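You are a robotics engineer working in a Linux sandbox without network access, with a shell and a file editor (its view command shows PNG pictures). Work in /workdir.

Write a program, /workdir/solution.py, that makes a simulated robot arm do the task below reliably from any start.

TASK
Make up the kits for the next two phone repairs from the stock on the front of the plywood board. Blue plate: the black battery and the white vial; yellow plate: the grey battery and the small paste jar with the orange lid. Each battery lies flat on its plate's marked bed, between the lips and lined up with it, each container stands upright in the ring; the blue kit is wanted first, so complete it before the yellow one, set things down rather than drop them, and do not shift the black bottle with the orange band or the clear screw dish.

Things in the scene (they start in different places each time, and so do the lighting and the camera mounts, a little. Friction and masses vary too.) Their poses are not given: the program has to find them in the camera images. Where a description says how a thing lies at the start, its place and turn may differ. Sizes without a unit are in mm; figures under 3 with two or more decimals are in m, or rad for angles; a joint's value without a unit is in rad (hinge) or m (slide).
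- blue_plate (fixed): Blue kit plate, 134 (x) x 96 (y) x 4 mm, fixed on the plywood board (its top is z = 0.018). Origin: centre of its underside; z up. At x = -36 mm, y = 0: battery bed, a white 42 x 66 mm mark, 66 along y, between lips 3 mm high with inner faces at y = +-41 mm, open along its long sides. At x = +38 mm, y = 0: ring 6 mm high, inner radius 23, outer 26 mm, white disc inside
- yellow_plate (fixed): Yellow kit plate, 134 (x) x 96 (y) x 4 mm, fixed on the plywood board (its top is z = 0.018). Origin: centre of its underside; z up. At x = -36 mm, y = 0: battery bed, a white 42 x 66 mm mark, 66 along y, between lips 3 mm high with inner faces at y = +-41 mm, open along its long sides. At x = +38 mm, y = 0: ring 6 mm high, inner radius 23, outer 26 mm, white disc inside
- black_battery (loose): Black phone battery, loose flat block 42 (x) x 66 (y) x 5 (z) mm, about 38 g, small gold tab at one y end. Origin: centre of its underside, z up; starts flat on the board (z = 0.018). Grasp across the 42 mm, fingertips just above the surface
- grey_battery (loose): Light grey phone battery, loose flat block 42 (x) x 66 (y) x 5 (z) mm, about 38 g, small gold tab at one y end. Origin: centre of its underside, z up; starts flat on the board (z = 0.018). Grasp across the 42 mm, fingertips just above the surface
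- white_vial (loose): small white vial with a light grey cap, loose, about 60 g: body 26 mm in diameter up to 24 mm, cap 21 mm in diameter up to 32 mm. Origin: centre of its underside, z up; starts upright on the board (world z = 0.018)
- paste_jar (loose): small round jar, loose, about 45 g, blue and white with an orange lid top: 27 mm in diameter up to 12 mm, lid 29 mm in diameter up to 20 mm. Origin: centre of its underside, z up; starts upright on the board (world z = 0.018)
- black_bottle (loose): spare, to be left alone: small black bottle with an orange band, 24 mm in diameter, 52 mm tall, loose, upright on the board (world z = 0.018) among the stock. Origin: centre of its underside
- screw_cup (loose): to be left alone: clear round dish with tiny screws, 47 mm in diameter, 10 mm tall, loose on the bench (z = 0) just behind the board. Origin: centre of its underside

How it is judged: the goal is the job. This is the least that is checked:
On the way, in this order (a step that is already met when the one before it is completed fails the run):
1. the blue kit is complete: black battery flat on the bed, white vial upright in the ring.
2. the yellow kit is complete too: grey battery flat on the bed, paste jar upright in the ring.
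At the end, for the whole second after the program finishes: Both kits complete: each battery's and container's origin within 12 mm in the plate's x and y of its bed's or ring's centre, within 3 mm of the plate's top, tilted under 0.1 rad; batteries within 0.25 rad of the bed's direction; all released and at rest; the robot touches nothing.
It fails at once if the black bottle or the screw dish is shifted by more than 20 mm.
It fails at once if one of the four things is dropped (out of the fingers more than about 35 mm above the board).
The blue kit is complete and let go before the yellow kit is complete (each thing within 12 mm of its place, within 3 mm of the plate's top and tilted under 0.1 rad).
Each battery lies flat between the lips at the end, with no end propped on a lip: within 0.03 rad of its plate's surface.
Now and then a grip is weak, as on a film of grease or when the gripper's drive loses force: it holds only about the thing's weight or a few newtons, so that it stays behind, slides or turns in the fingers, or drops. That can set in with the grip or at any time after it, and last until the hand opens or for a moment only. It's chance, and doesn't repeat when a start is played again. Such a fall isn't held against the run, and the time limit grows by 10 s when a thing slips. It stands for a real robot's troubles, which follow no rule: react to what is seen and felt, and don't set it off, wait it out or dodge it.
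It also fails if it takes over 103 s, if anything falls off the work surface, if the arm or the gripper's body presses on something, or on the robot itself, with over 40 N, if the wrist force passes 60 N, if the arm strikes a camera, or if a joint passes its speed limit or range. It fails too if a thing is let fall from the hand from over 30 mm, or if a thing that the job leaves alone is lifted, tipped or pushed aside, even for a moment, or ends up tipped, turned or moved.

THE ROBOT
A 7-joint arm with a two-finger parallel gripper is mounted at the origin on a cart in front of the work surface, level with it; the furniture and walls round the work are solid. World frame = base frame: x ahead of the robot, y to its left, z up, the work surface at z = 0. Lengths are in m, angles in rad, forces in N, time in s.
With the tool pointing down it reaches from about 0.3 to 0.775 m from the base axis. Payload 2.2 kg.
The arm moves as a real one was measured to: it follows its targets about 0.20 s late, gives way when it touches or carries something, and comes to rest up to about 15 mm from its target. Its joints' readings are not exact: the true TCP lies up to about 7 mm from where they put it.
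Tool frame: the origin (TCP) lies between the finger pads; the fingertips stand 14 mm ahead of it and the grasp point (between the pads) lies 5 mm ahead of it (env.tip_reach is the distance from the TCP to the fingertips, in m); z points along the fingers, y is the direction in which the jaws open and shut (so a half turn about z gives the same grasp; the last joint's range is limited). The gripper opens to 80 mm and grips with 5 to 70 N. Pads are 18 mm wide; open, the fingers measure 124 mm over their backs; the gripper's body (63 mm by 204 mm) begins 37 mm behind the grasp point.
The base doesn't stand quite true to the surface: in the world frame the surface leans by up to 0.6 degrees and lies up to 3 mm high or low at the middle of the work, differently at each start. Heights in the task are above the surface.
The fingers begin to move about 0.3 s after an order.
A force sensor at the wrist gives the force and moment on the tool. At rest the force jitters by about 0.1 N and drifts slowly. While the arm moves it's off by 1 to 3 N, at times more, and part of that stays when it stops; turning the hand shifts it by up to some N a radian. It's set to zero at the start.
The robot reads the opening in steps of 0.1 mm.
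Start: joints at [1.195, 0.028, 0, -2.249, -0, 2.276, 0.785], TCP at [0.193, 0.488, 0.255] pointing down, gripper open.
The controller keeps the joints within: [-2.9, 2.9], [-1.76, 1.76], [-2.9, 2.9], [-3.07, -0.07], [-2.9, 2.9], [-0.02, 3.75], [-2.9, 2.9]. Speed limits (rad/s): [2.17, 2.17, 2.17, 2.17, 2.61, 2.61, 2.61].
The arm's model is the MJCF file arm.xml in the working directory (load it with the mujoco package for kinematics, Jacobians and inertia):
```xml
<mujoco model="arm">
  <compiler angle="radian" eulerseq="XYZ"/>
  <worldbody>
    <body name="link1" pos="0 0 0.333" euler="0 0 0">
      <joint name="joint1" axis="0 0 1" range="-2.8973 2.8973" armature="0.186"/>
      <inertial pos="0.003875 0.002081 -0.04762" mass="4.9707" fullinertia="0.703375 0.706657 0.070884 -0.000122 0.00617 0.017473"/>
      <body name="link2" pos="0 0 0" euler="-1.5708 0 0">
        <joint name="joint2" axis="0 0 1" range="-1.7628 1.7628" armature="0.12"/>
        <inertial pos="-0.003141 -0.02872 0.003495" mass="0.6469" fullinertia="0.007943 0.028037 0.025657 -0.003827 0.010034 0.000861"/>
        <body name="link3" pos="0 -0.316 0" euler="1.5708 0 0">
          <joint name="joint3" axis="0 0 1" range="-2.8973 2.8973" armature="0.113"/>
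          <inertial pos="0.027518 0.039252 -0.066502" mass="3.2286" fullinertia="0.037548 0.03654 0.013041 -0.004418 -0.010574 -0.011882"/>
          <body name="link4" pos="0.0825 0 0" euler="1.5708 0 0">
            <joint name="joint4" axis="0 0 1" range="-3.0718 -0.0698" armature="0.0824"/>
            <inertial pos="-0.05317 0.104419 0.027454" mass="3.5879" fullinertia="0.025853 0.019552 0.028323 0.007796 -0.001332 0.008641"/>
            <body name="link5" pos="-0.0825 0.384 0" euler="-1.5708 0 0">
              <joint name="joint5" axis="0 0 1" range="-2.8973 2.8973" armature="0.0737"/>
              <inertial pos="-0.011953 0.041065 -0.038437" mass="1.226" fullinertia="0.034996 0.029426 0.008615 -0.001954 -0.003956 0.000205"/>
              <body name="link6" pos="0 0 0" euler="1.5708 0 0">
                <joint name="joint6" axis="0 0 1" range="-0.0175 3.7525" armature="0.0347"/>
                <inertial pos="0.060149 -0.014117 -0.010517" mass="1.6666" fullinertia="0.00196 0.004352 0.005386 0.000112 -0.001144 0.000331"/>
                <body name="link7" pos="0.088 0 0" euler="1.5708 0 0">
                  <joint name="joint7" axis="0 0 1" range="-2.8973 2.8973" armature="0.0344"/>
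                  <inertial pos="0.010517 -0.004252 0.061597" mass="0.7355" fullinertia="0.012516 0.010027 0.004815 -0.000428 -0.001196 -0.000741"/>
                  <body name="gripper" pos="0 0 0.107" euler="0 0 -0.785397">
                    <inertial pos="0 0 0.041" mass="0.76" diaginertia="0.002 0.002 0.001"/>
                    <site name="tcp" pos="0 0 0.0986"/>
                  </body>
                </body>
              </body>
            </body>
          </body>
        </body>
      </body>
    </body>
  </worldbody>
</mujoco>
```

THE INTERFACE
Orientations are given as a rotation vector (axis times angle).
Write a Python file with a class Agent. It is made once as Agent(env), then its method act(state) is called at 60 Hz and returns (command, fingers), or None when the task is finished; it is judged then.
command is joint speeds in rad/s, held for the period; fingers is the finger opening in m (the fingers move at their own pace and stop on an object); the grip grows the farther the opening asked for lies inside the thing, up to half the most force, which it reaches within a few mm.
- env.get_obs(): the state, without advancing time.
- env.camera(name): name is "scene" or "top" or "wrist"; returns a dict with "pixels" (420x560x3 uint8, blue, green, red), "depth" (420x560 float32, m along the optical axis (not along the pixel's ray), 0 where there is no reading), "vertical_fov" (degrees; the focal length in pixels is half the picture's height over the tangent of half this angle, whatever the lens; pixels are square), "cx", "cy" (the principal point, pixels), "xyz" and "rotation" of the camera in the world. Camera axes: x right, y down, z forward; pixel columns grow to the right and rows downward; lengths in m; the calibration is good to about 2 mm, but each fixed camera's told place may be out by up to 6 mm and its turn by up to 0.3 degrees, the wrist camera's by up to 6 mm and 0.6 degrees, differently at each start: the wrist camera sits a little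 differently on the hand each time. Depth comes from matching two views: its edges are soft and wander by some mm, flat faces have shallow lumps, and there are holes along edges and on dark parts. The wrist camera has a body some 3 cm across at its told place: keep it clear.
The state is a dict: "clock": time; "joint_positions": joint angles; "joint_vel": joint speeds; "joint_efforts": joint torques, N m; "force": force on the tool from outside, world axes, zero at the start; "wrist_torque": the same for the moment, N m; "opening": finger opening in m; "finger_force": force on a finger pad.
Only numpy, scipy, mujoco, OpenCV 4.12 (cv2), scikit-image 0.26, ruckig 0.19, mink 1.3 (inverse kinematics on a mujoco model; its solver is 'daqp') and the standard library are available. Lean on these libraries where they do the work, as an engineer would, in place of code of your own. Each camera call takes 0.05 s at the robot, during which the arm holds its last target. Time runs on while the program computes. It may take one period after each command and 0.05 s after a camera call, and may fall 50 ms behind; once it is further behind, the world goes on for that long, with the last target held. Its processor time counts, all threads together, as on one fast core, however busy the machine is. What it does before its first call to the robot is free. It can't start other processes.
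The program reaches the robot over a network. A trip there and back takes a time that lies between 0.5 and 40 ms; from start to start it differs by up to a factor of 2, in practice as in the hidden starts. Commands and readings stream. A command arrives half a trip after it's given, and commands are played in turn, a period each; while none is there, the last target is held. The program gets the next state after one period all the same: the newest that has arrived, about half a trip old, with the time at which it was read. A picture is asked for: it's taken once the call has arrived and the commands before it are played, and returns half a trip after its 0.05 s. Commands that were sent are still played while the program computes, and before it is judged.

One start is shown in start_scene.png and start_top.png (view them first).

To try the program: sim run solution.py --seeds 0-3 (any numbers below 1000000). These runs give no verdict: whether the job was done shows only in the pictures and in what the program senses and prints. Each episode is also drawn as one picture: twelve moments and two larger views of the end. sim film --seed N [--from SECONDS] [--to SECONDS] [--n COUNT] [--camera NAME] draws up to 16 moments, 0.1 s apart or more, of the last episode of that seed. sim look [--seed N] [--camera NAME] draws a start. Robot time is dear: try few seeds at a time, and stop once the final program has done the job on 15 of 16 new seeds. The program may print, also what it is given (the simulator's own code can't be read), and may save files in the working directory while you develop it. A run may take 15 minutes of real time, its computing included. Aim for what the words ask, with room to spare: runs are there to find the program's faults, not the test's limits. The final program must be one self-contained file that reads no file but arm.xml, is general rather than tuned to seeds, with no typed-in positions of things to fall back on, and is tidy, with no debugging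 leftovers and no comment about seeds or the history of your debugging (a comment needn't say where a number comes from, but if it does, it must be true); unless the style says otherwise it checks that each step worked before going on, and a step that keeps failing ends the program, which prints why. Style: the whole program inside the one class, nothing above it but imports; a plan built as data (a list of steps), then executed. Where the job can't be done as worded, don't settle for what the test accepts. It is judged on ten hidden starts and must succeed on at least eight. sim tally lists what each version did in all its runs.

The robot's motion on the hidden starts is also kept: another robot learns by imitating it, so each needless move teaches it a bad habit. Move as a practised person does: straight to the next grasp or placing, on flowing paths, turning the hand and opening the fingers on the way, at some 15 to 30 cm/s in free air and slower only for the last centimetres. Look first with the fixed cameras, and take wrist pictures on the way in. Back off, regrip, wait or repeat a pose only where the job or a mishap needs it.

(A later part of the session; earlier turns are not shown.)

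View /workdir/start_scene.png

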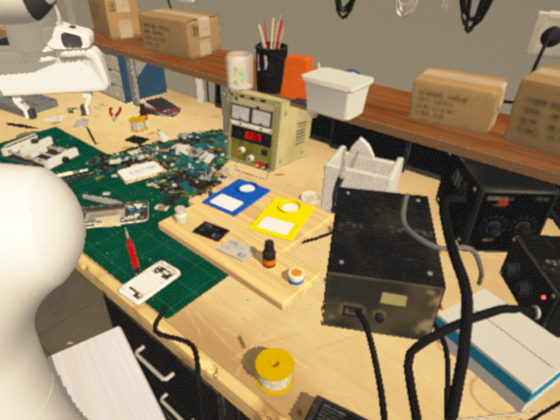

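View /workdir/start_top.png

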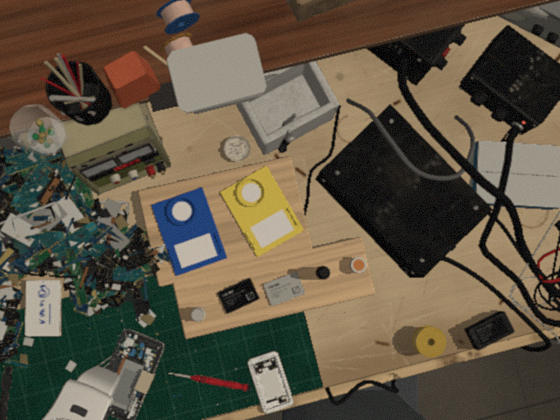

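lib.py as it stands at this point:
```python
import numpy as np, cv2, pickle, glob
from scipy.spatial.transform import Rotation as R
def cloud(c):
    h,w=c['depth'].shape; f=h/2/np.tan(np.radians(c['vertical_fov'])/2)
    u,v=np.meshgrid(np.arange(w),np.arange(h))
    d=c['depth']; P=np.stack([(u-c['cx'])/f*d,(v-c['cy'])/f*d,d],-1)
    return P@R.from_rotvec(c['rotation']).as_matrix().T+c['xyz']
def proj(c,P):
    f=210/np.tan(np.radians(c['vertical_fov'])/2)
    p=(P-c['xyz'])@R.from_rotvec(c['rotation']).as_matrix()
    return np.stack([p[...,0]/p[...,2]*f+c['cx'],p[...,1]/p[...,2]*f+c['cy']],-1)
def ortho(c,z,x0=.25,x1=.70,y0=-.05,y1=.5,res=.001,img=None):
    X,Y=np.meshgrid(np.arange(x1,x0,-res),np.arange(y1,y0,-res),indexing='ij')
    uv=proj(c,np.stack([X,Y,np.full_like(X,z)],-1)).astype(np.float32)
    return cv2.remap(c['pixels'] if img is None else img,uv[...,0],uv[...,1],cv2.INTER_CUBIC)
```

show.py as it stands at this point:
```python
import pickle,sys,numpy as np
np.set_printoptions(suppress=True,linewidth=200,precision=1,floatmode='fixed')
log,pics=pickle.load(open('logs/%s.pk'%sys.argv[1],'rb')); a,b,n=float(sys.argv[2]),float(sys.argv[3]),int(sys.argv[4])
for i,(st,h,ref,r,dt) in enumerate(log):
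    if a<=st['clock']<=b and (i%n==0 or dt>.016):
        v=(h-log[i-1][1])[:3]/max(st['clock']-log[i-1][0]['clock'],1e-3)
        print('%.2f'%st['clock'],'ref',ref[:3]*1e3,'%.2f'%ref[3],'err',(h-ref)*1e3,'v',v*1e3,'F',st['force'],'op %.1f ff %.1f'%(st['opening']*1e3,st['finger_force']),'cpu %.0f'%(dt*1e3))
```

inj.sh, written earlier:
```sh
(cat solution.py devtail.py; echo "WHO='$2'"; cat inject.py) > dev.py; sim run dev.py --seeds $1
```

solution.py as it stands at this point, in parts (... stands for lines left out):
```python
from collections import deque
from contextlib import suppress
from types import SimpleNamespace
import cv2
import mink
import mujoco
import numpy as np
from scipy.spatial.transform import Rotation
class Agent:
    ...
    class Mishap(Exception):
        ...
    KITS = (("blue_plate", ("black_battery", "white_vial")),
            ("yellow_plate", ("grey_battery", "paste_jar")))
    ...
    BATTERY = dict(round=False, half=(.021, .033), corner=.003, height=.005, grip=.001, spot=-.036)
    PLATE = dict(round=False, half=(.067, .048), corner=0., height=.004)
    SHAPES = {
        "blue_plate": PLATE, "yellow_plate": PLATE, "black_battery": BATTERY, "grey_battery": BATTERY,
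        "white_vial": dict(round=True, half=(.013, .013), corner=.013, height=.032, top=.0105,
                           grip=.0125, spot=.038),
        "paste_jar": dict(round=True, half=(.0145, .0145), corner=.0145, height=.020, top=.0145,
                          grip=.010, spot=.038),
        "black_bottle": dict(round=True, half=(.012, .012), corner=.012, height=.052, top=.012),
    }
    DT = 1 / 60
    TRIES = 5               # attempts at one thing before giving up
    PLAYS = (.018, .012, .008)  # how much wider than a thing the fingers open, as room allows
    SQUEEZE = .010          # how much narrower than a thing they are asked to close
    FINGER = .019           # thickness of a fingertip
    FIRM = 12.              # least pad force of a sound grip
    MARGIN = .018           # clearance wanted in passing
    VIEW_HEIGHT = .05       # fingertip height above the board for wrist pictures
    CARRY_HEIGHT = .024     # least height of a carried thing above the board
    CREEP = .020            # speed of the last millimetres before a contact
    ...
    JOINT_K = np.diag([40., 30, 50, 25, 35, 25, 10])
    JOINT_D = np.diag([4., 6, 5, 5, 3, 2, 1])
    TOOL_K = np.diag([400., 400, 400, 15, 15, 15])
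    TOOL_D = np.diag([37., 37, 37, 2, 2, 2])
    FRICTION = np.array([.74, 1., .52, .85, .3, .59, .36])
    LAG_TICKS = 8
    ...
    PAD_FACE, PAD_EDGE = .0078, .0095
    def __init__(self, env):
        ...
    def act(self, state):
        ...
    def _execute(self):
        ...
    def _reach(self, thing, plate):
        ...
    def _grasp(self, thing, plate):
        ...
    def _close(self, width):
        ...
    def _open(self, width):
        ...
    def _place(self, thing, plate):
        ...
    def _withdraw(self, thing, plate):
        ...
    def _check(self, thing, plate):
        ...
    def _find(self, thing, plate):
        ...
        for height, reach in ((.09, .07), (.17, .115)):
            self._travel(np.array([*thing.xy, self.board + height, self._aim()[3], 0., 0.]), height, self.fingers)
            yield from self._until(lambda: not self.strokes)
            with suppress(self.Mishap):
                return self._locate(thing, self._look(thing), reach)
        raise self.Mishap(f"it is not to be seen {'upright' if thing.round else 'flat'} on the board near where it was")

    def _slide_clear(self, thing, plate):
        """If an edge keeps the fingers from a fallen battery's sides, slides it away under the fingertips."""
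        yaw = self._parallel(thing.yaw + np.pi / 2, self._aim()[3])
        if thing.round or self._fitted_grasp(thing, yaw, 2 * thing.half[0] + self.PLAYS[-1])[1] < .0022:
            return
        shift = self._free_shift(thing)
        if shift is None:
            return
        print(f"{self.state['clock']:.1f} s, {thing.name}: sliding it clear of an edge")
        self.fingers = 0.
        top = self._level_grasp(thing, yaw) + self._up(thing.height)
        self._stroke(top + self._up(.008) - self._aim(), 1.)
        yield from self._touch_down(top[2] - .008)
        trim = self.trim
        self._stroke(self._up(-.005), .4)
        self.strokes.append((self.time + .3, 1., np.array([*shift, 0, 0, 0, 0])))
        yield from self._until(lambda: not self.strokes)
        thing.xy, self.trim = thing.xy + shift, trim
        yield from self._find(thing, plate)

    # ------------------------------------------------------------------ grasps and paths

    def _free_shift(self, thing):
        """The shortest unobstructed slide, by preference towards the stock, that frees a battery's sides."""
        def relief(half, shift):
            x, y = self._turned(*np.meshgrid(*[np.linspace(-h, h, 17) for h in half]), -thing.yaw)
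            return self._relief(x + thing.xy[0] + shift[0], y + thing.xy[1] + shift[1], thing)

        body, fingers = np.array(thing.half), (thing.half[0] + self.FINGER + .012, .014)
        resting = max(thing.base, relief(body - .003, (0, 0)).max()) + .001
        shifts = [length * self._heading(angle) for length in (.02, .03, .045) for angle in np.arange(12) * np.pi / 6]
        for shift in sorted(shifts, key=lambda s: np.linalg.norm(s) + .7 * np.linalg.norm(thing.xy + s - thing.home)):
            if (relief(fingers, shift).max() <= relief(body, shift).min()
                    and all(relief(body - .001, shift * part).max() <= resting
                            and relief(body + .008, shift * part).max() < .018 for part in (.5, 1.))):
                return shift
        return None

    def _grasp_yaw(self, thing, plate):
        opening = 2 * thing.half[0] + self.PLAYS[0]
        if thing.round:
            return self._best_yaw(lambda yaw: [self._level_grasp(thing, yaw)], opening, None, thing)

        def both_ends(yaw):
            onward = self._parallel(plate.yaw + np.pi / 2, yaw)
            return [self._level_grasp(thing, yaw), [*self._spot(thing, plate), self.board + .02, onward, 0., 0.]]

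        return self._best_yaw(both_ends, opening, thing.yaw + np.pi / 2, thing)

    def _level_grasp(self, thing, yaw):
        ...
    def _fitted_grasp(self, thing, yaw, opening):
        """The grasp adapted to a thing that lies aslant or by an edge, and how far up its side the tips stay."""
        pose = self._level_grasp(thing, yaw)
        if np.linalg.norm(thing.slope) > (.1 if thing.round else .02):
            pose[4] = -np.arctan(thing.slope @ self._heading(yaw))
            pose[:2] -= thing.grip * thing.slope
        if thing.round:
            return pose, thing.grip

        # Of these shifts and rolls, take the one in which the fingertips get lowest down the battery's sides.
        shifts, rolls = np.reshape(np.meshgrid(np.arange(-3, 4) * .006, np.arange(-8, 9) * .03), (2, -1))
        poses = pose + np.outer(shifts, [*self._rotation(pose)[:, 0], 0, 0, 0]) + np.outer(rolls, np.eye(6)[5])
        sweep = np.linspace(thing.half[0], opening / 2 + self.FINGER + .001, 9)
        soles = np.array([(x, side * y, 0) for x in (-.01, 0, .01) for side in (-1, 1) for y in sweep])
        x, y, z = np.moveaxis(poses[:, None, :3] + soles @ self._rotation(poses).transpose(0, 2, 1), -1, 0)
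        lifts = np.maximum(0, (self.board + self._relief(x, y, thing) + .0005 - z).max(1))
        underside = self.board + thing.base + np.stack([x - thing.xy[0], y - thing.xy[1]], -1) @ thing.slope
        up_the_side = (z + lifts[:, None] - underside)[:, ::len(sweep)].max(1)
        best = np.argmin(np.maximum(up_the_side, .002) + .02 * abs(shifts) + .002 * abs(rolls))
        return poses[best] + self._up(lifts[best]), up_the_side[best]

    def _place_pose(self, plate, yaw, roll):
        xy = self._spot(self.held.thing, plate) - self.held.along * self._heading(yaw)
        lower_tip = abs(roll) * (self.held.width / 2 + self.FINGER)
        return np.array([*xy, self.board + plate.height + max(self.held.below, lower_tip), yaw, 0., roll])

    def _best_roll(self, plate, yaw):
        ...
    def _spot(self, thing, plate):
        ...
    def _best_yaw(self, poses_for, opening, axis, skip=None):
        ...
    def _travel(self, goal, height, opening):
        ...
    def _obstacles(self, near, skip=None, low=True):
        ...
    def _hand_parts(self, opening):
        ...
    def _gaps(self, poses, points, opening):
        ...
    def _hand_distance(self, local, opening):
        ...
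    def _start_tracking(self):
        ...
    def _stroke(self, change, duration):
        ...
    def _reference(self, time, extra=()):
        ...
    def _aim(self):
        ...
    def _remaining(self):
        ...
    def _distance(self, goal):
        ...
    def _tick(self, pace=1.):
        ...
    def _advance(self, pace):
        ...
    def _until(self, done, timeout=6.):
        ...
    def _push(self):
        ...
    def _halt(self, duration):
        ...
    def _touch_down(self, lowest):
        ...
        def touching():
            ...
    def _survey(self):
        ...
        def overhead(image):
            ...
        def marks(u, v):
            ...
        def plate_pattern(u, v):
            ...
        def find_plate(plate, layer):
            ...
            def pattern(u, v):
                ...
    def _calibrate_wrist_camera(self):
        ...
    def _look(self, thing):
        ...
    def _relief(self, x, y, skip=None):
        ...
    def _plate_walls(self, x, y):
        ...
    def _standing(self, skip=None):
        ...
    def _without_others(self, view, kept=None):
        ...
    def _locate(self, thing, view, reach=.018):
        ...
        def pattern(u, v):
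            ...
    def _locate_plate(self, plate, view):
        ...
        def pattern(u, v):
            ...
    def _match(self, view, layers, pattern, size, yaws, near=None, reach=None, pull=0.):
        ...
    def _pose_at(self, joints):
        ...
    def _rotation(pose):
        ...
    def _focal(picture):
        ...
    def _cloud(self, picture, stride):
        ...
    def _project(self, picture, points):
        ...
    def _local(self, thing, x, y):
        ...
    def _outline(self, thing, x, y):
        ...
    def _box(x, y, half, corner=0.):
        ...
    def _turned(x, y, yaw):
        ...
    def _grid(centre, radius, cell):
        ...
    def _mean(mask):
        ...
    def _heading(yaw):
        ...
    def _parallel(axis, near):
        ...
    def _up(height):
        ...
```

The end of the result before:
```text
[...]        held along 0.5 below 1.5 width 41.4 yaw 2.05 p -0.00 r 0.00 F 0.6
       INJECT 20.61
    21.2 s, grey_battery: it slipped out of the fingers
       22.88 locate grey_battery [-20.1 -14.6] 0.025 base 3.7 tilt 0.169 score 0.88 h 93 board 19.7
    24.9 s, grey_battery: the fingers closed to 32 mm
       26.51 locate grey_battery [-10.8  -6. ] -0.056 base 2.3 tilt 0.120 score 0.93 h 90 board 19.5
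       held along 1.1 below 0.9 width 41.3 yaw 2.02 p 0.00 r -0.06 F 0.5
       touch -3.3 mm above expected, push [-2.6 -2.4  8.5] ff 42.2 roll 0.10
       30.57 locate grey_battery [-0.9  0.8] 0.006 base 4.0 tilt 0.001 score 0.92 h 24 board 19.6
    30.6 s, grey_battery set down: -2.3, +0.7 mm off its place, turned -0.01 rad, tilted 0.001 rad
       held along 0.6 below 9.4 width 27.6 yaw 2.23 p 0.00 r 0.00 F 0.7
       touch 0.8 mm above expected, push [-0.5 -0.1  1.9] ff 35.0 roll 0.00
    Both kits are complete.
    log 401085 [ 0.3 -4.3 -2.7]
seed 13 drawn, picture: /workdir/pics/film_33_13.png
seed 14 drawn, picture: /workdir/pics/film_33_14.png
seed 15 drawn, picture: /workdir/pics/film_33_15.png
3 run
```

```bash
cd /workdir; cat > pv.py <<'E'
from lib import *
import sys
ims=[]
for a in sys.argv[1:]:
    k,t=a.split(':'); log,pics=pickle.load(open('logs/%s.pk'%k,'rb')); p=min(pics,key=lambda p:abs(p['state']['clock']-float(t))); c=p['p']
    z=cloud(c)[...,2]; zz=cv2.applyColorMap(np.clip((z-np.median(z)+.012)/.03*255,0,255).astype(np.uint8),cv2.COLORMAP_JET); zz[c['depth']==0]=0
    ims.append(np.vstack([cv2.convertScaleAbs(c['pixels'],alpha=1.3),zz]))
cv2.imwrite('a.png',np.hstack(ims))
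E
python pv.py 431658:5.8 431658:10.4 431658:17.2 401085:22.9; python show.py 431658 6.8 9.6 8;  python show.py 431658 14.6 15.7 6
```

View /workdir/a.png

```text
6.85 ref [439.2 335.4  35.7] 2.03 err [-2.5  0.0  1.5 -8.9 -7.1  4.3] v [ -0.9  -2.3 -24.0] F [-0.1 -0.4 -0.2] op 0.4 ff 0.0 cpu 1
6.98 ref [439.2 335.4  33.1] 2.03 err [-2.3  0.1  2.4 -8.6 -7.1  3.1] v [ 4.3  2.0 -9.8] F [ 0.3 -0.5 -0.1] op 0.4 ff 0.0 cpu 0
7.12 ref [439.2 335.4  30.4] 2.03 err [-1.7  0.6  3.4 -7.0 -6.5  2.3] v [  4.1   2.9 -16.7] F [ 0.2 -0.2  0.1] op 0.4 ff 0.0 cpu 0
7.25 ref [439.2 335.4  27.8] 2.03 err [-1.0  1.0  3.7 -5.6 -6.0  0.8] v [ 6.9  2.2 -8.7] F [-2.4 -1.2  8.0] op 0.4 ff 4.4 cpu 1
7.38 ref [439.2 335.4  28.6] 2.03 err [-0.5  1.4  3.0 -4.4 -5.8 -1.0] v [ 0.6  0.9 -0.3] F [-0.5 -0.8  3.8] op 0.4 ff 1.7 cpu 0
7.52 ref [439.2 335.4  27.0] 2.03 err [-0.4  1.4  4.7 -3.2 -5.3 -1.3] v [ 1.2 -1.1  0.2] F [-0.5 -0.3  2.6] op 0.4 ff 1.2 cpu 0
7.65 ref [439.4 335.8  26.3] 2.03 err [-0.5  1.1  5.3 -1.9 -4.6 -1.8] v [3.2 1.2 1.4] F [-1.1 -0.4  5.5] op 0.4 ff 2.6 cpu 1
7.78 ref [440.8 338.1  26.3] 2.03 err [-1.6 -1.1  5.4 -1.1 -4.0 -2.6] v [ 3.8  2.7 -0.7] F [-0.7 -0.7  4.1] op 0.4 ff 1.8 cpu 0
7.92 ref [443.6 342.9  26.3] 2.03 err [-2.5 -4.5  5.3 -1.9 -3.4 -5.0] v [21.4 17.2 -1.5] F [-0.8 -1.3  5.5] op 0.4 ff 2.7 cpu 0
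8.05 ref [447.2 349.2  26.3] 2.03 err [-2.6 -7.1  5.3 -3.3 -2.7 -4.2] v [30.3 35.8 -0.8] F [-0.6 -1.8  5.2] op 0.4 ff 2.3 cpu 0
8.18 ref [450.7 355.3  26.3] 2.03 err [-2.1 -7.3  4.1 -3.7 -2.5 -2.9] v [ 24.1  45.7 -25.9] F [0.5 0.3 0.1] op 0.4 ff 0.0 cpu 0
8.32 ref [453.2 359.5  26.3] 2.03 err [-0.9 -5.2  3.8 -3.6 -2.6 -2.8] v [25.8 45.2  3.6] F [ 0.3 -0.1  2.6] op 0.4 ff 1.0 cpu 0
8.45 ref [454.2 361.3  26.3] 2.03 err [ 0.6 -2.5  3.8 -3.1 -2.5 -2.5] v [14.5 23.0  0.7] F [ 0.0 -0.8  4.3] op 0.4 ff 2.1 cpu 1
8.58 ref [454.2 361.4  26.3] 2.03 err [ 1.7 -1.1  3.8 -2.4 -2.6 -2.9] v [4.3 1.7 0.3] F [-0.6 -0.8  5.1] op 0.4 ff 2.5 cpu 0
8.72 ref [454.2 361.4  26.3] 2.03 err [ 1.7 -1.1  3.7 -2.3 -2.6 -2.9] v [ 2.4 -1.6  1.1] F [-0.5 -1.3  4.9] op 0.4 ff 2.4 cpu 0
8.85 ref [454.2 361.4  26.3] 2.03 err [ 1.7 -1.1  3.7 -2.3 -2.6 -2.9] v [ 0.2 -0.3 -0.1] F [-0.1 -1.5  5.0] op 0.4 ff 2.4 cpu 0
8.98 ref [454.2 361.4  26.3] 2.03 err [ 1.4 -0.6  3.7 -1.6 -2.6 -2.9] v [-5.9  7.1 -0.9] F [-1.5 -1.3  6.1] op 7.4 ff 3.1 cpu 0
9.12 ref [454.2 361.4  26.3] 2.03 err [ 0.8  0.3  3.8 -0.8 -2.6 -3.1] v [-3.1  5.2  0.8] F [-1.3 -1.5  6.8] op 20.3 ff 3.2 cpu 0
9.25 ref [454.2 361.4  26.3] 2.03 err [ 0.5  0.7  3.9 -0.3 -2.7 -3.3] v [0.5 0.3 0.2] F [-1.6 -1.0  6.9] op 33.6 ff 3.5 cpu 0
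9.38 ref [454.2 361.4  26.3] 2.03 err [ 0.6  0.8  3.9 -0.3 -2.8 -3.4] v [1.2 1.4 1.6] F [-1.6 -1.1  7.3] op 46.6 ff 3.7 cpu 0
9.52 ref [454.2 361.4  31.1] 2.03 err [ 0.6  0.8 -0.9 -0.3 -2.8 -3.4] v [ 1.1 -0.6  0.7] F [-1.8 -1.3  7.6] op 49.8 ff 3.8 cpu 0
14.68 ref [479.9 371.5  41.8] 2.06 err [-0.2  0.1  8.0  5.5  0.5 -0.7] v [  0.2   0.5 -80.8] F [ 0.7  0.2 -0.1] op 50.0 ff 0.0 cpu 0
14.78 ref [479.9 371.5  37.1] 2.06 err [-0.3  0.2  4.9  5.7  0.3 -0.6] v [ -0.9   0.5 -72.5] F [ 0.3  0.1 -0.3] op 50.0 ff 0.0 cpu 0
14.88 ref [479.9 371.5  34.8] 2.06 err [-0.3  0.3  1.4  5.8  0.1 -0.5] v [ -0.5   1.3 -46.4] F [-0.2 -0.3 -0.7] op 50.0 ff 0.0 cpu 1
14.97 ref [479.9 371.5  33.3] 2.06 err [-0.3  0.3  0.0  5.8 -0.1 -0.8] v [ -0.3   0.8 -18.0] F [ 0.7 -0.1 -0.2] op 50.0 ff 0.0 cpu 1
15.07 ref [479.9 371.5  31.9] 2.06 err [-0.5  0.1  0.4  5.9  0.1  0.1] v [-2.6 -2.3 -7.1] F [ 0.0 -0.2  0.3] op 50.0 ff 0.0 cpu 0
15.18 ref [479.9 371.5  31.1] 2.06 err [-0.8 -0.1  0.5  5.1  0.2  1.2] v [-2.5 -1.2 -6.3] F [-0.1 -0.0  0.1] op 50.0 ff 0.0 cpu 1
15.28 ref [479.9 371.5  31.0] 2.06 err [-0.9 -0.2  0.3  4.0  0.2  1.7] v [ 1.5 -0.0  0.7] F [0.3 0.2 0.0] op 50.0 ff 0.0 cpu 0
15.38 ref [479.9 371.5  31.0] 2.06 err [-0.9 -0.2  0.3  3.3  0.2  1.7] v [-0.6 -1.9 -1.6] F [0.3 0.1 0.2] op 44.5 ff 0.0 cpu 0
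15.47 ref [479.9 371.5  31.0] 2.06 err [-0.8 -0.3  0.3  3.1  0.2  1.7] v [-0.0  0.6  0.7] F [0.4 0.1 0.2] op 35.4 ff 0.0 cpu 0
15.57 ref [479.9 371.5  31.0] 2.06 err [-0.7 -0.4  0.3  2.9  0.2  1.7] v [ 0.7 -0.0  0.9] F [0.1 0.0 0.0] op 32.4 ff 0.0 cpu 0
15.68 ref [479.9 371.5  31.0] 2.06 err [-0.7 -0.4  0.3  2.7  0.2  1.7] v [ 0.9 -0.2  0.5] F [0.1 0.1 0.1] op 32.0 ff 0.0 cpu 1
```

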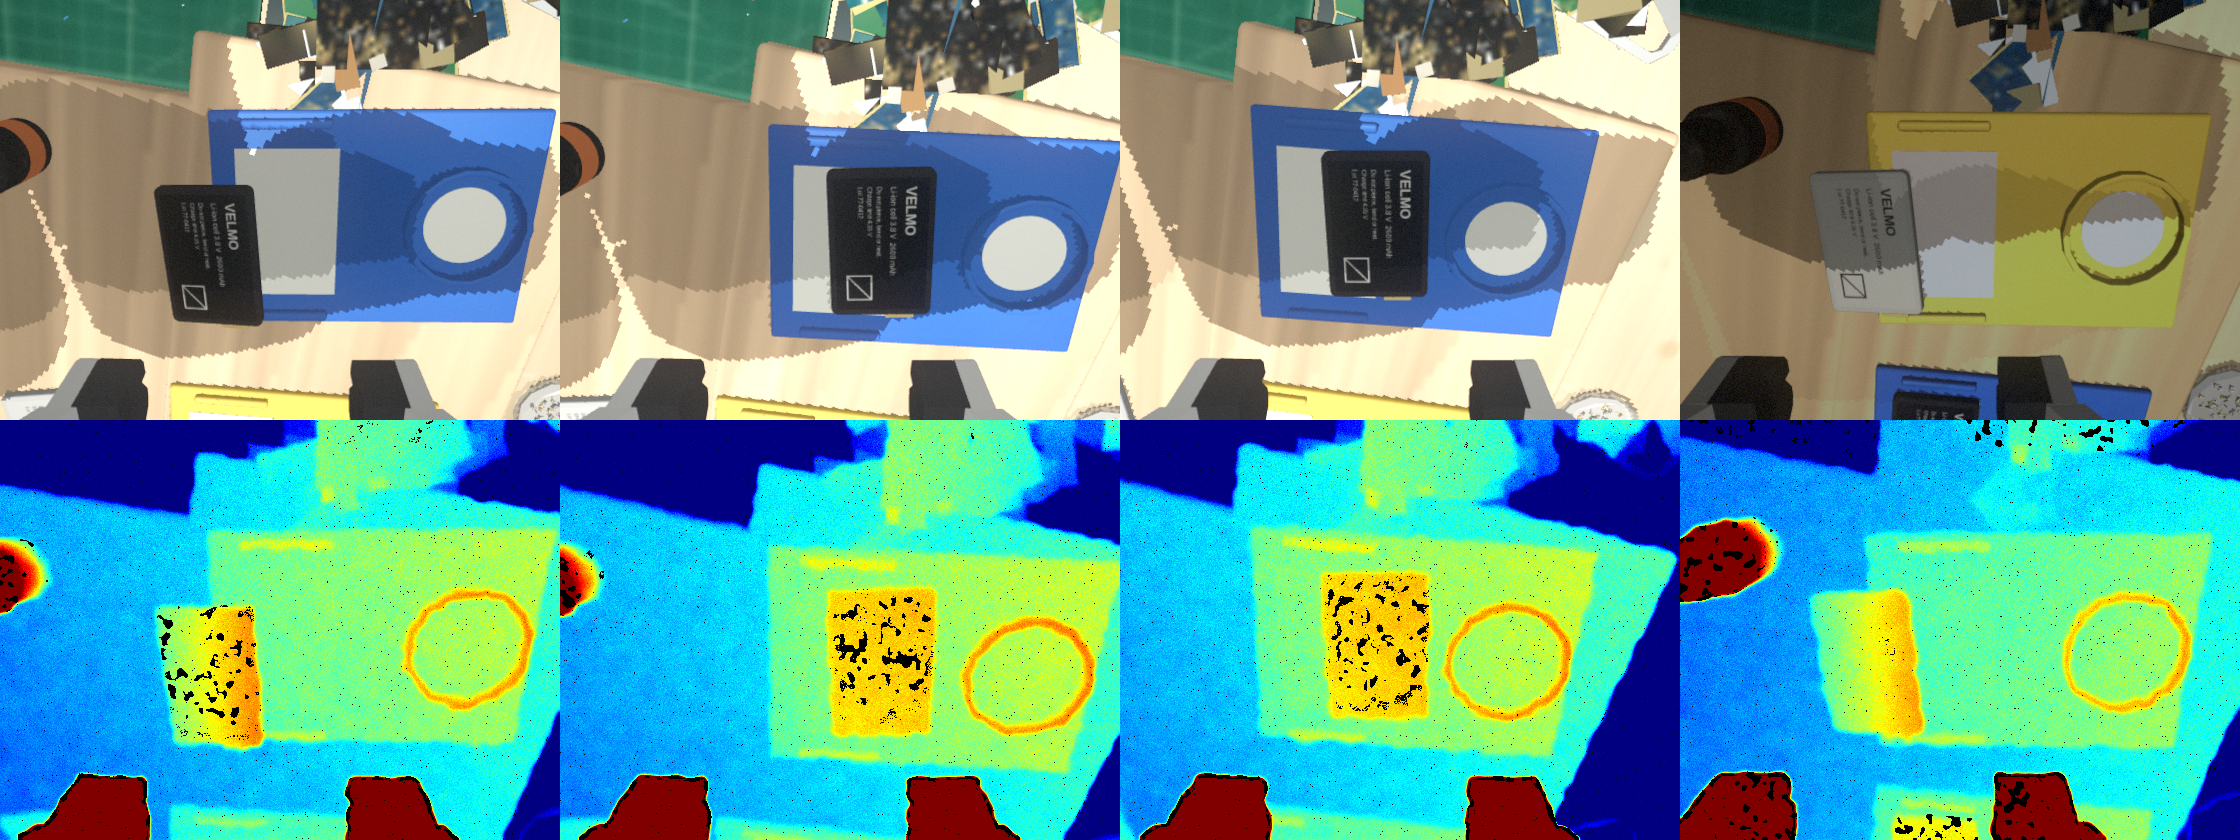

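```bash
cd /workdir; python - <<'E'
s=open('solution.py').read()
def rep(a,b):
    global s
    assert s.count(a)==1,(a,s.count(a))
    s=s.replace(a,b)
def between(a,b,new):
    global s
    i=s.index(a); j=s.index(b,i); s=s[:i]+new+s[j:]
between("    def _slide_clear","    # ------------------------------------------------------------------ grasps",'''    def _slide_clear(self, thing, plate):
        """If a fallen battery lies where it cannot be gripped, slides it away under the shut fingertips."""
        yaw = self._parallel(thing.yaw + np.pi / 2, self._aim()[3])
        if thing.round or self._fitted_grasp(thing, yaw, 2 * thing.half[0] + self.PLAYS[-1])[1]:
            return
        shift = self._free_shift(thing, plate, yaw)
        if shift is None:
            return
        print(f"{self.state['clock']:.1f} s, {thing.name}: sliding it clear")
        self.fingers = 0.
        slide = np.array([*shift, 0, 0, 0, 0])

        def on_top(yaw):
            return self._level_grasp(thing, yaw) + self._up(thing.height)

        start = on_top(self._best_yaw(lambda yaw: [on_top(yaw), on_top(yaw) + slide], 0., None, thing))
        self._travel(start + self._up(.008), .05, 0.)
        yield from self._touch_down(start[2] - .008)
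        trim = self.trim
        self._stroke(self._up(-.005), .4)
        self.strokes.append((self.time + .3, 1., slide))
        yield from self._until(lambda: not self.strokes)
        thing.xy, self.trim = thing.xy + shift, trim
        self._stroke(self._up(.025), .5)
        yield from self._until(lambda: self._remaining() < .2)
        yield from self._find(thing, plate)

''')
between("        body, fingers = np.array","    def _grasp_yaw",'''        body, fingers = np.array(thing.half), (thing.half[0] + self.FINGER + .005, .012)
        resting = max(thing.base, relief(body - .003, (0, 0)).max()) + .001
        tall = self._obstacles(thing.xy, thing, low=False)
        shifts = [length * self._heading(angle) for length in (.02, .03, .045, .06)
                  for angle in np.arange(12) * np.pi / 6]
        shifts.sort(key=lambda shift: np.linalg.norm(shift) + .7 * np.linalg.norm(thing.xy + shift - thing.home))
        for shift in [self._spot(thing, plate) - thing.xy] * (thing.base > .003) + shifts:
            ground = relief(body, shift).min()
            grasp = np.array([*(thing.xy + shift), self.board + ground, yaw, 0., 0.])
            if (relief(fingers, shift).max() <= ground
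                    and self._gaps(grasp[None], tall, 2 * thing.half[0]).min(initial=1.) > .005
                    and all(relief(body - .001, shift * part).max() <= resting
                            and relief(body + .008, shift * part).max() < .018 for part in (.35, .7, 1.))):
                return shift
        return None

''')
rep('''    def _free_shift(self, thing):
        """The shortest unobstructed slide, by preference towards the stock, that frees a battery's sides."""''','''    def _free_shift(self, thing, plate, yaw):
        """A short, unobstructed slide, on to the bed or back towards the stock, that frees a battery's sides."""''')
rep("and how far up its side the tips stay.","and whether it is likely to hold.")
rep("return pose, thing.grip","return pose, True")
between("        best = np.argmin(np.maximum(up_the_side","    def _place_pose",'''        poses[:, 2] += lifts
        room = self._gaps(poses, self._obstacles(pose[:2], thing, low=False), opening).min(1, initial=1.)
        best = np.argmin(np.maximum(up_the_side, .002) + .02 * abs(shifts) + .01 * abs(rolls)
                         + .2 * np.maximum(0, .01 - room))
        return poses[best], up_the_side[best] < .0022 and room[best] > .003 and np.linalg.norm(thing.slope) < .13

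''')
rep("        yaw = self._parallel(thing.yaw + np.pi / 2, self._aim()[3])\n        if thing.round or","        yaw = self._grasp_yaw(thing, plate)\n        if thing.round or")
rep("TRIES = 5 ","TRIES = 6 ")
open('solution.py','w').write(s)
E
sh inj.sh 13-16 "black_battery grey_battery" | grep -v -e ' plate ' -e vial -e jar
```

```text
seed 13: ran (7.38 s, 0.55 s of it while the program computed)
  peaks (forces smoothed over 0.04 s; joint_speed as a share of its limit): {'wrist_N': 1.9, 'joint_speed': 0.68}
  printed:
       2.00 locate black_battery [ 3.6 -1.3] 0.021 base -0.0 tilt 0.003 score 0.95 h 99 board 22.0
       2.37 locate black_battery [-0.6 -0.7] 0.006 base -0.1 tilt 0.003 score 0.96 h 58 board 21.8
       held along -0.2 below 0.4 width 41.4 yaw 2.20 p 0.00 r 0.00 F 0.6
       INJECT 3.76
    4.3 s, black_battery: it slipped out of the fingers
       5.99 locate black_battery [-15.7 -13.7] -0.126 base -0.1 tilt 0.004 score 0.94 h 91 board 22.1
    Traceback (most recent call last):
      File "/workdir/dev.py", line 894, in act
        try: r=super().act(st)
               ~~~~~~~~~~~^^^^
      File "/workdir/dev.py", line 96, in act
        return next(self.program, None)
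      File "/workdir/dev.py", line 115, in _execute
        yield from action(thing, plate) or ()
      File "/workdir/dev.py", line 236, in _slide_clear
        shift = self._free_shift(thing, plate, yaw)
      File "/workdir/dev.py", line 272, in _free_shift
        for shift in [self._spot(thing, plate) - thing.xy] * (thing.base > .003) + shifts:
                     ~~~~~~~~~~~~~~~~~~~~~~~~~~~~~~~~~~~~~~^~~~~~~~~~~~~~~~~~~~~
    TypeError: can't multiply sequence by non-int of type 'numpy.bool'
    
    log 431658 [ 0.1  3.6 -3.4]
seed 14: ran (29.16 s, 0.47 s of it while the program computed)
  peaks (forces smoothed over 0.04 s; joint_speed as a share of its limit): {'wrist_N': 3.98, 'joint_speed': 0.61}
  printed:
       2.22 locate black_battery [ 8.1 -6.2] 0.003 base -0.1 tilt 0.005 score 0.96 h 100 board 20.6
       2.62 locate black_battery [-0.3 -1.1] 0.005 base -0.1 tilt 0.002 score 0.96 h 60 board 20.2
       held along -0.2 below 0.4 width 41.4 yaw 1.91 p 0.00 r 0.00 F 2.7
       INJECT 4.13
    4.7 s, black_battery: it slipped out of the fingers
       6.35 locate black_battery [-10.  -23.2] 0.113 base -0.2 tilt 0.004 score 0.93 h 91 board 20.8
       6.66 locate black_battery [-0.2 -0.7] -0.004 base -0.2 tilt 0.004 score 0.94 h 85 board 20.4
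       held along 6.0 below 1.4 width 41.2 yaw 2.03 p -0.00 r 0.00 F 0.3
       touch -0.8 mm above expected, push [-0.5 -0.   2.3] ff 35.0 roll -0.00
       10.31 locate black_battery [0.2 0.3] -0.013 base 3.9 tilt 0.002 score 0.70 h 17 board 20.2
    10.3 s, black_battery set down: -0.3, +2.0 mm off its place, turned -0.02 rad, tilted 0.002 rad
       held along 0.1 below 12.6 width 25.1 yaw 2.17 p 0.00 r 0.00 F 0.6
       touch 0.3 mm above expected, push [-0.2 -0.   2. ] ff 35.0 roll 0.00
       15.54 locate grey_battery [0.3 0. ] -0.005 base -0.1 tilt 0.002 score 0.96 h 59 board 19.4
       held along -0.0 below 1.4 width 41.3 yaw 1.72 p -0.00 r -0.00 F 0.5
       INJECT 17.39
    17.9 s, grey_battery: it slipped out of the fingers
       19.61 locate grey_battery [-21.3  10.3] 0.185 base 2.4 tilt 0.078 score 0.94 h 90 board 21.0
       held along -0.3 below 1.5 width 41.0 yaw 1.91 p 0.03 r -0.03 F 0.3
       touch 0.4 mm above expected, push [-1.4 -1.7  6.7] ff 35.0 roll 0.00
       23.38 locate grey_battery [-1.3  1.7] 0.008 base 3.9 tilt 0.003 score 0.67 h 15 board 20.7
    23.4 s, grey_battery set down: +0.8, +1.3 mm off its place, turned +0.01 rad, tilted 0.003 rad
       held along -0.6 below 9.6 width 27.7 yaw 2.00 p 0.00 r 0.00 F 0.4
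       touch -0.6 mm above expected, push [-2.6 -0.4  7.9] ff 35.0 roll 0.00
    Both kits are complete.
    log 393502 [-2.1  2.4 -2.5]
seed 15: ran (11.47 s, 0.6 s of it while the program computed)
  peaks (forces smoothed over 0.04 s; joint_speed as a share of its limit): {'wrist_N': 4.06, 'joint_speed': 0.57}
  printed:
       2.31 locate black_battery [ 7.5 -4. ] 0.031 base -0.1 tilt 0.003 score 0.94 h 103 board 18.4
       2.78 locate black_battery [-0.9  0.1] -0.012 base -0.1 tilt 0.002 score 0.96 h 58 board 18.4
       held along 0.5 below 0.1 width 41.5 yaw 2.04 p 0.00 r 0.00 F 0.4
       INJECT 4.13
    4.7 s, black_battery: it slipped out of the fingers
       6.42 locate black_battery [-27.1  -5.4] -0.085 base 2.3 tilt 0.111 score 0.92 h 94 board 18.8
    8.5 s, black_battery: the fingers closed to 32 mm
       10.07 locate black_battery [-9.  -2.4] -0.010 base -0.2 tilt 0.006 score 0.93 h 90 board 18.7
    Traceback (most recent call last):
      File "/workdir/dev.py", line 894, in act
        try: r=super().act(st)
               ~~~~~~~~~~~^^^^
      File "/workdir/dev.py", line 96, in act
        return next(self.program, None)
      File "/workdir/dev.py", line 115, in _execute
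        yield from action(thing, plate) or ()
      File "/workdir/dev.py", line 236, in _slide_clear
        shift = self._free_shift(thing, plate, yaw)
      File "/workdir/dev.py", line 272, in _free_shift
        for shift in [self._spot(thing, plate) - thing.xy] * (thing.base > .003) + shifts:
                     ~~~~~~~~~~~~~~~~~~~~~~~~~~~~~~~~~~~~~~^~~~~~~~~~~~~~~~~~~~~
    TypeError: can't multiply sequence by non-int of type 'numpy.bool'
    
    log 401085 [ 0.3 -4.3 -2.7]
seed 16: ran (21.92 s, 0.4 s of it while the program computed)
  peaks (forces smoothed over 0.04 s; joint_speed as a share of its limit): {'wrist_N': 6.59, 'joint_speed': 0.57}
  printed:
       2.21 locate black_battery [11.1  4.5] -0.014 base -0.1 tilt 0.003 score 0.94 h 98 board 22.2
       2.61 locate black_battery [-1.1 -1. ] -0.001 base -0.1 tilt 0.003 score 0.95 h 60 board 22.6
       held along 0.0 below 1.1 width 41.5 yaw 2.02 p 0.00 r 0.00 F 7.7
       INJECT 4.03
    4.5 s, black_battery: it slipped out of the fingers
       6.24 locate black_battery [ -7.8 -22.2] -0.059 base 3.1 tilt 0.100 score 0.69 h 91 board 22.1
       held along 0.8 below 1.1 width 41.5 yaw 1.96 p -0.10 r 0.00 F 0.5
       touch -1.5 mm above expected, push [-2.7 -1.   7.5] ff 35.0 roll 0.00
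       10.30 locate black_battery [ 0.6 -0.4] 0.007 base 4.0 tilt 0.001 score 0.79 h 17 board 22.7
    10.3 s, black_battery set down: +0.7, +1.6 mm off its place, turned +0.00 rad, tilted 0.001 rad
       held along -0.9 below 12.3 width 25.3 yaw 2.24 p -0.00 r 0.00 F 0.4
       touch 1.0 mm above expected, push [-1.5 -1.7  3.4] ff 35.0 roll -0.00
       16.46 locate grey_battery [-1.  -1.1] -0.004 base -0.0 tilt 0.001 score 0.93 h 47 board 21.8
       held along -0.2 below 1.7 width 41.5 yaw 2.10 p -0.00 r -0.00 F 0.6
       INJECT 18.23
    18.8 s, grey_battery: it slipped out of the fingers
       20.52 locate grey_battery [-27.2  13.4] 0.008 base 5.6 tilt 0.223 score 0.78 h 94 board 22.2
    Traceback (most recent call last):
      File "/workdir/dev.py", line 894, in act
        try: r=super().act(st)
               ~~~~~~~~~~~^^^^
      File "/workdir/dev.py", line 96, in act
        return next(self.program, None)
      File "/workdir/dev.py", line 115, in _execute
        yield from action(thing, plate) or ()
      File "/workdir/dev.py", line 236, in _slide_clear
        shift = self._free_shift(thing, plate, yaw)
      File "/workdir/dev.py", line 272, in _free_shift
        for shift in [self._spot(thing, plate) - thing.xy] * (thing.base > .003) + shifts:
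                     ~~~~~~~~~~~~~~~~~~~~~~~~~~~~~~~~~~~~~~^~~~~~~~~~~~~~~~~~~~~
    TypeError: can't multiply sequence by non-int of type 'numpy.bool'
    
    log 399570 [-3.7 -0.4 -2.9]
seed 13 drawn, picture: /workdir/pics/film_37_13.png
seed 14 drawn, picture: /workdir/pics/film_37_14.png
seed 15 drawn, picture: /workdir/pics/film_37_15.png
seed 16 drawn, picture: /workdir/pics/film_37_16.png
4 run
```

```bash
cd /workdir; python - <<'E'
s=open('solution.py').read()
def rep(a,b):
    global s
    assert s.count(a)==1,(a,s.count(a))
    s=s.replace(a,b)
rep("""        for shift in [self._spot(thing, plate) - thing.xy] * (thing.base > .003) + shifts:
""","""        if thing.base > .003 and self._outline(plate, *thing.xy) < 0:
            shifts.insert(0, self._spot(thing, plate) - thing.xy)
        for shift in shifts:
""")
rep("""        return poses[best], up_the_side[best] < .0022 and room[best] > .003 and np.linalg.norm(thing.slope) < .13
""","""        aslant = abs(thing.slope @ self._heading(thing.yaw)) > .07 or abs(pose[4]) > .15
        return poses[best], up_the_side[best] < .0022 and room[best] > .003 and not aslant
""")
open('solution.py','w').write(s)
E
sh inj.sh 15-17 "black_battery grey_battery" | grep -v -e ' plate ' -e vial -e jar
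```

```text
seed 15: ran (29.83 s, 0.42 s of it while the program computed)
  peaks (forces smoothed over 0.04 s; joint_speed as a share of its limit): {'wrist_N': 3.27, 'joint_speed': 0.57}
  printed:
       2.02 locate black_battery [ 7.6 -4.2] 0.025 base -0.1 tilt 0.002 score 0.94 h 103 board 18.4
       2.44 locate black_battery [-0.9  0.3] -0.003 base -0.1 tilt 0.005 score 0.96 h 59 board 18.4
       held along 1.1 below 0.1 width 41.5 yaw 2.05 p 0.00 r 0.00 F 0.3
       INJECT 3.94
    4.5 s, black_battery: it slipped out of the fingers
       6.24 locate black_battery [-16.3  -2.4] -0.085 base 3.9 tilt 0.005 score 0.85 h 93 board 18.9
       held along -0.9 below 1.6 width 41.3 yaw 1.96 p 0.00 r 0.00 F 0.6
       touch -1.2 mm above expected, push [-3.3 -1.7 14. ] ff 35.0 roll 0.00
       10.06 locate black_battery [-0.7  1.7] -0.019 base 3.9 tilt 0.000 score 0.78 h 16 board 19.2
    10.1 s, black_battery set down: -1.1, +1.8 mm off its place, turned -0.02 rad, tilted 0.000 rad
       held along 0.5 below 12.1 width 25.2 yaw 1.91 p -0.00 r 0.00 F 0.8
       touch 1.1 mm above expected, push [-2.2  0.   6. ] ff 35.0 roll 0.00
       15.01 locate grey_battery [-0.3 -0.9] 0.028 base -0.1 tilt 0.003 score 0.95 h 47 board 18.5
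       held along 0.6 below 1.5 width 41.4 yaw 2.04 p -0.00 r 0.00 F 0.6
       INJECT 16.71
    17.3 s, grey_battery: it slipped out of the fingers
       18.98 locate grey_battery [-15.7 -12.8] -0.058 base 3.9 tilt 0.001 score 0.81 h 92 board 19.8
       held along 5.1 below 1.6 width 41.2 yaw 1.99 p -0.00 r 0.00 F 0.6
       touch -1.8 mm above expected, push [-0.9 -0.9  4.6] ff 35.1 roll 0.10
       22.81 locate grey_battery [-0.7  1.2] -0.013 base 3.9 tilt 0.002 score 0.92 h 25 board 19.6
    22.8 s, grey_battery set down: -0.6, +1.6 mm off its place, turned -0.02 rad, tilted 0.002 rad
       held along 0.0 below 9.6 width 27.6 yaw 2.25 p -0.00 r 0.00 F 0.6
       touch 0.7 mm above expected, push [-2.6 -1.3 10.2] ff 35.0 roll -0.00
    Both kits are complete.
    log 401085 [ 0.3 -4.3 -2.7]
seed 16: ran (40.73 s, 0.52 s of it while the program computed)
  peaks (forces smoothed over 0.04 s; joint_speed as a share of its limit): {'wrist_N': 8.29, 'joint_speed': 0.62}
  printed:
       2.05 locate black_battery [11.1  4.6] -0.013 base -0.1 tilt 0.001 score 0.94 h 98 board 22.2
       2.47 locate black_battery [-1.2 -0.9] 0.001 base -0.1 tilt 0.003 score 0.96 h 57 board 22.6
       held along -0.1 below 1.1 width 41.5 yaw 2.02 p 0.00 r 0.00 F 7.9
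       INJECT 3.97
    4.5 s, black_battery: it slipped out of the fingers
       6.17 locate black_battery [ -6.8 -22.3] -0.087 base 3.0 tilt 0.146 score 0.67 h 92 board 22.1
    6.2 s, black_battery: sliding it clear
       touch 2.3 mm above expected, push [-0.7 -0.5  4.2] ff 2.3 roll -0.00
       11.07 locate black_battery [ 3.  10.8] 0.325 base 3.5 tilt 0.109 score 0.63 h 91 board 22.1
       held along 0.9 below 0.8 width 41.5 yaw 2.27 p -0.11 r 0.00 F 0.3
       touch -1.4 mm above expected, push [-3.9 -2.7  6.9] ff 39.6 roll 0.00
       15.09 locate black_battery [ 0.1 -0.2] 0.021 base 4.0 tilt 0.001 score 0.87 h 19 board 22.7
    15.1 s, black_battery set down: +0.3, +1.0 mm off its place, turned +0.02 rad, tilted 0.001 rad
       held along 0.1 below 12.3 width 25.3 yaw 2.25 p -0.00 r 0.00 F 0.6
       touch 1.0 mm above expected, push [-2.7 -1.2  6.5] ff 35.0 roll -0.00
       21.21 locate grey_battery [-1.  -1.3] -0.039 base -0.0 tilt 0.001 score 0.94 h 47 board 21.7
       held along -0.6 below 1.6 width 41.5 yaw 2.09 p -0.00 r -0.00 F 0.4
       INJECT 22.94
    23.5 s, grey_battery: it slipped out of the fingers
       25.16 locate grey_battery [-20.1  11.9] 0.020 base 3.9 tilt 0.170 score 0.88 h 91 board 22.2
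    25.2 s, grey_battery: sliding it clear
       touch 2.3 mm above expected, push [-2.2 -0.2  5.3] ff 2.8 roll -0.00
       30.09 locate grey_battery [8.  0.1] -0.018 base 2.2 tilt 0.062 score 0.85 h 91 board 22.1
       held along -0.8 below 0.7 width 41.5 yaw 2.09 p 0.06 r 0.00 F 0.7
       touch -1.6 mm above expected, push [-6.5 -3.6 12.6] ff 45.9 roll 0.00
       34.17 locate grey_battery [-1.3  1.7] 0.004 base 3.9 tilt 0.002 score 0.63 h 14 board 23.2
    34.2 s, grey_battery set down: +2.3, +0.1 mm off its place, turned +0.01 rad, tilted 0.002 rad
       held along -0.5 below 10.0 width 27.6 yaw 2.17 p 0.00 r 0.00 F 0.5
       touch -0.5 mm above expected, push [-2.9  0.1  9.1] ff 35.0 roll 0.00
    Both kits are complete.
    log 399570 [-3.7 -0.4 -2.9]
seed 17: ran (43.68 s, 0.42 s of it while the program computed)
  peaks (forces smoothed over 0.04 s; joint_speed as a share of its limit): {'wrist_N': 10.74, 'joint_speed': 0.62}
  printed:
       2.06 locate black_battery [12.4 -3. ] 0.010 base -0.1 tilt 0.002 score 0.94 h 99 board 21.8
       2.47 locate black_battery [-0.4 -0.9] -0.004 base -0.1 tilt 0.004 score 0.95 h 58 board 21.6
       held along -0.2 below 0.3 width 41.4 yaw 2.15 p -0.00 r 0.00 F 0.4
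       INJECT 3.89
    4.5 s, black_battery: it slipped out of the fingers
       6.18 locate black_battery [-19.2  -4.5] -0.096 base 3.8 tilt 0.004 score 0.87 h 93 board 22.3
       held along -0.9 below 1.6 width 41.1 yaw 2.06 p -0.00 r 0.00 F 0.4
       touch -1.2 mm above expected, push [-3.  -1.1 11.9] ff 35.0 roll 0.00
       10.00 locate black_battery [-0.   0.3] -0.012 base 3.9 tilt 0.001 score 0.91 h 20 board 22.1
    10.0 s, black_battery set down: -1.0, -0.1 mm off its place, turned -0.00 rad, tilted 0.001 rad
       held along -0.7 below 12.3 width 25.1 yaw 2.14 p -0.00 r 0.00 F 1.0
       touch 0.8 mm above expected, push [-2.4 -1.1  6.2] ff 35.0 roll 0.00
       15.28 locate grey_battery [-0.  -1.7] 0.010 base -0.1 tilt 0.001 score 0.96 h 48 board 21.5
       held along -0.8 below 1.7 width 41.3 yaw 2.15 p -0.00 r -0.00 F 0.4
       INJECT 17.06
    17.6 s, grey_battery: it slipped out of the fingers
       19.27 locate grey_battery [-13.3 -12.5] -0.027 base 2.6 tilt 0.129 score 0.93 h 93 board 23.4
    19.3 s, grey_battery: sliding it clear
       touch 0.9 mm above expected, push [-2.1 -1.4  7. ] ff 3.9 roll -0.00
       24.43 locate grey_battery [6.2 5.2] 0.002 base -0.1 tilt 0.003 score 0.96 h 91 board 22.6
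       held along -0.3 below 3.2 width 40.5 yaw 2.13 p -0.00 r -0.03 F 0.4
    26.3 s, grey_battery: it slipped out of the fingers
       28.00 locate grey_battery [4.3 2.7] -0.005 base -0.2 tilt 0.004 score 0.95 h 91 board 22.7
    28.0 s, grey_battery: sliding it clear
       touch 0.0 mm above expected, push [-3.5 -2.8 11.9] ff 6.9 roll 0.00
       33.10 locate grey_battery [5.9 2.1] 0.020 base -0.2 tilt 0.005 score 0.96 h 91 board 22.7
       held along -6.7 below 1.1 width 41.2 yaw 2.15 p 0.00 r 0.00 F 0.5
       touch -2.7 mm above expected, push [-2.2 -1.4 10.1] ff 42.7 roll 0.10
       37.12 locate grey_battery [-0.8  0.4] -0.012 base 4.0 tilt 0.003 score 0.76 h 20 board 22.9
    37.1 s, grey_battery set down: -0.5, +0.9 mm off its place, turned -0.04 rad, tilted 0.003 rad
       held along -0.5 below 9.5 width 27.7 yaw 2.06 p -0.00 r 0.00 F 0.6
       touch 0.2 mm above expected, push [-1.1 -0.6  4.6] ff 35.0 roll -0.01
    Both kits are complete.
    log 417673 [ 3.9  0.2 -3.9]
seed 15 drawn, picture: /workdir/pics/film_40_15.png
seed 16 drawn, picture: /workdir/pics/film_40_16.png
seed 17 drawn, picture: /workdir/pics/film_40_17.png
3 run
```

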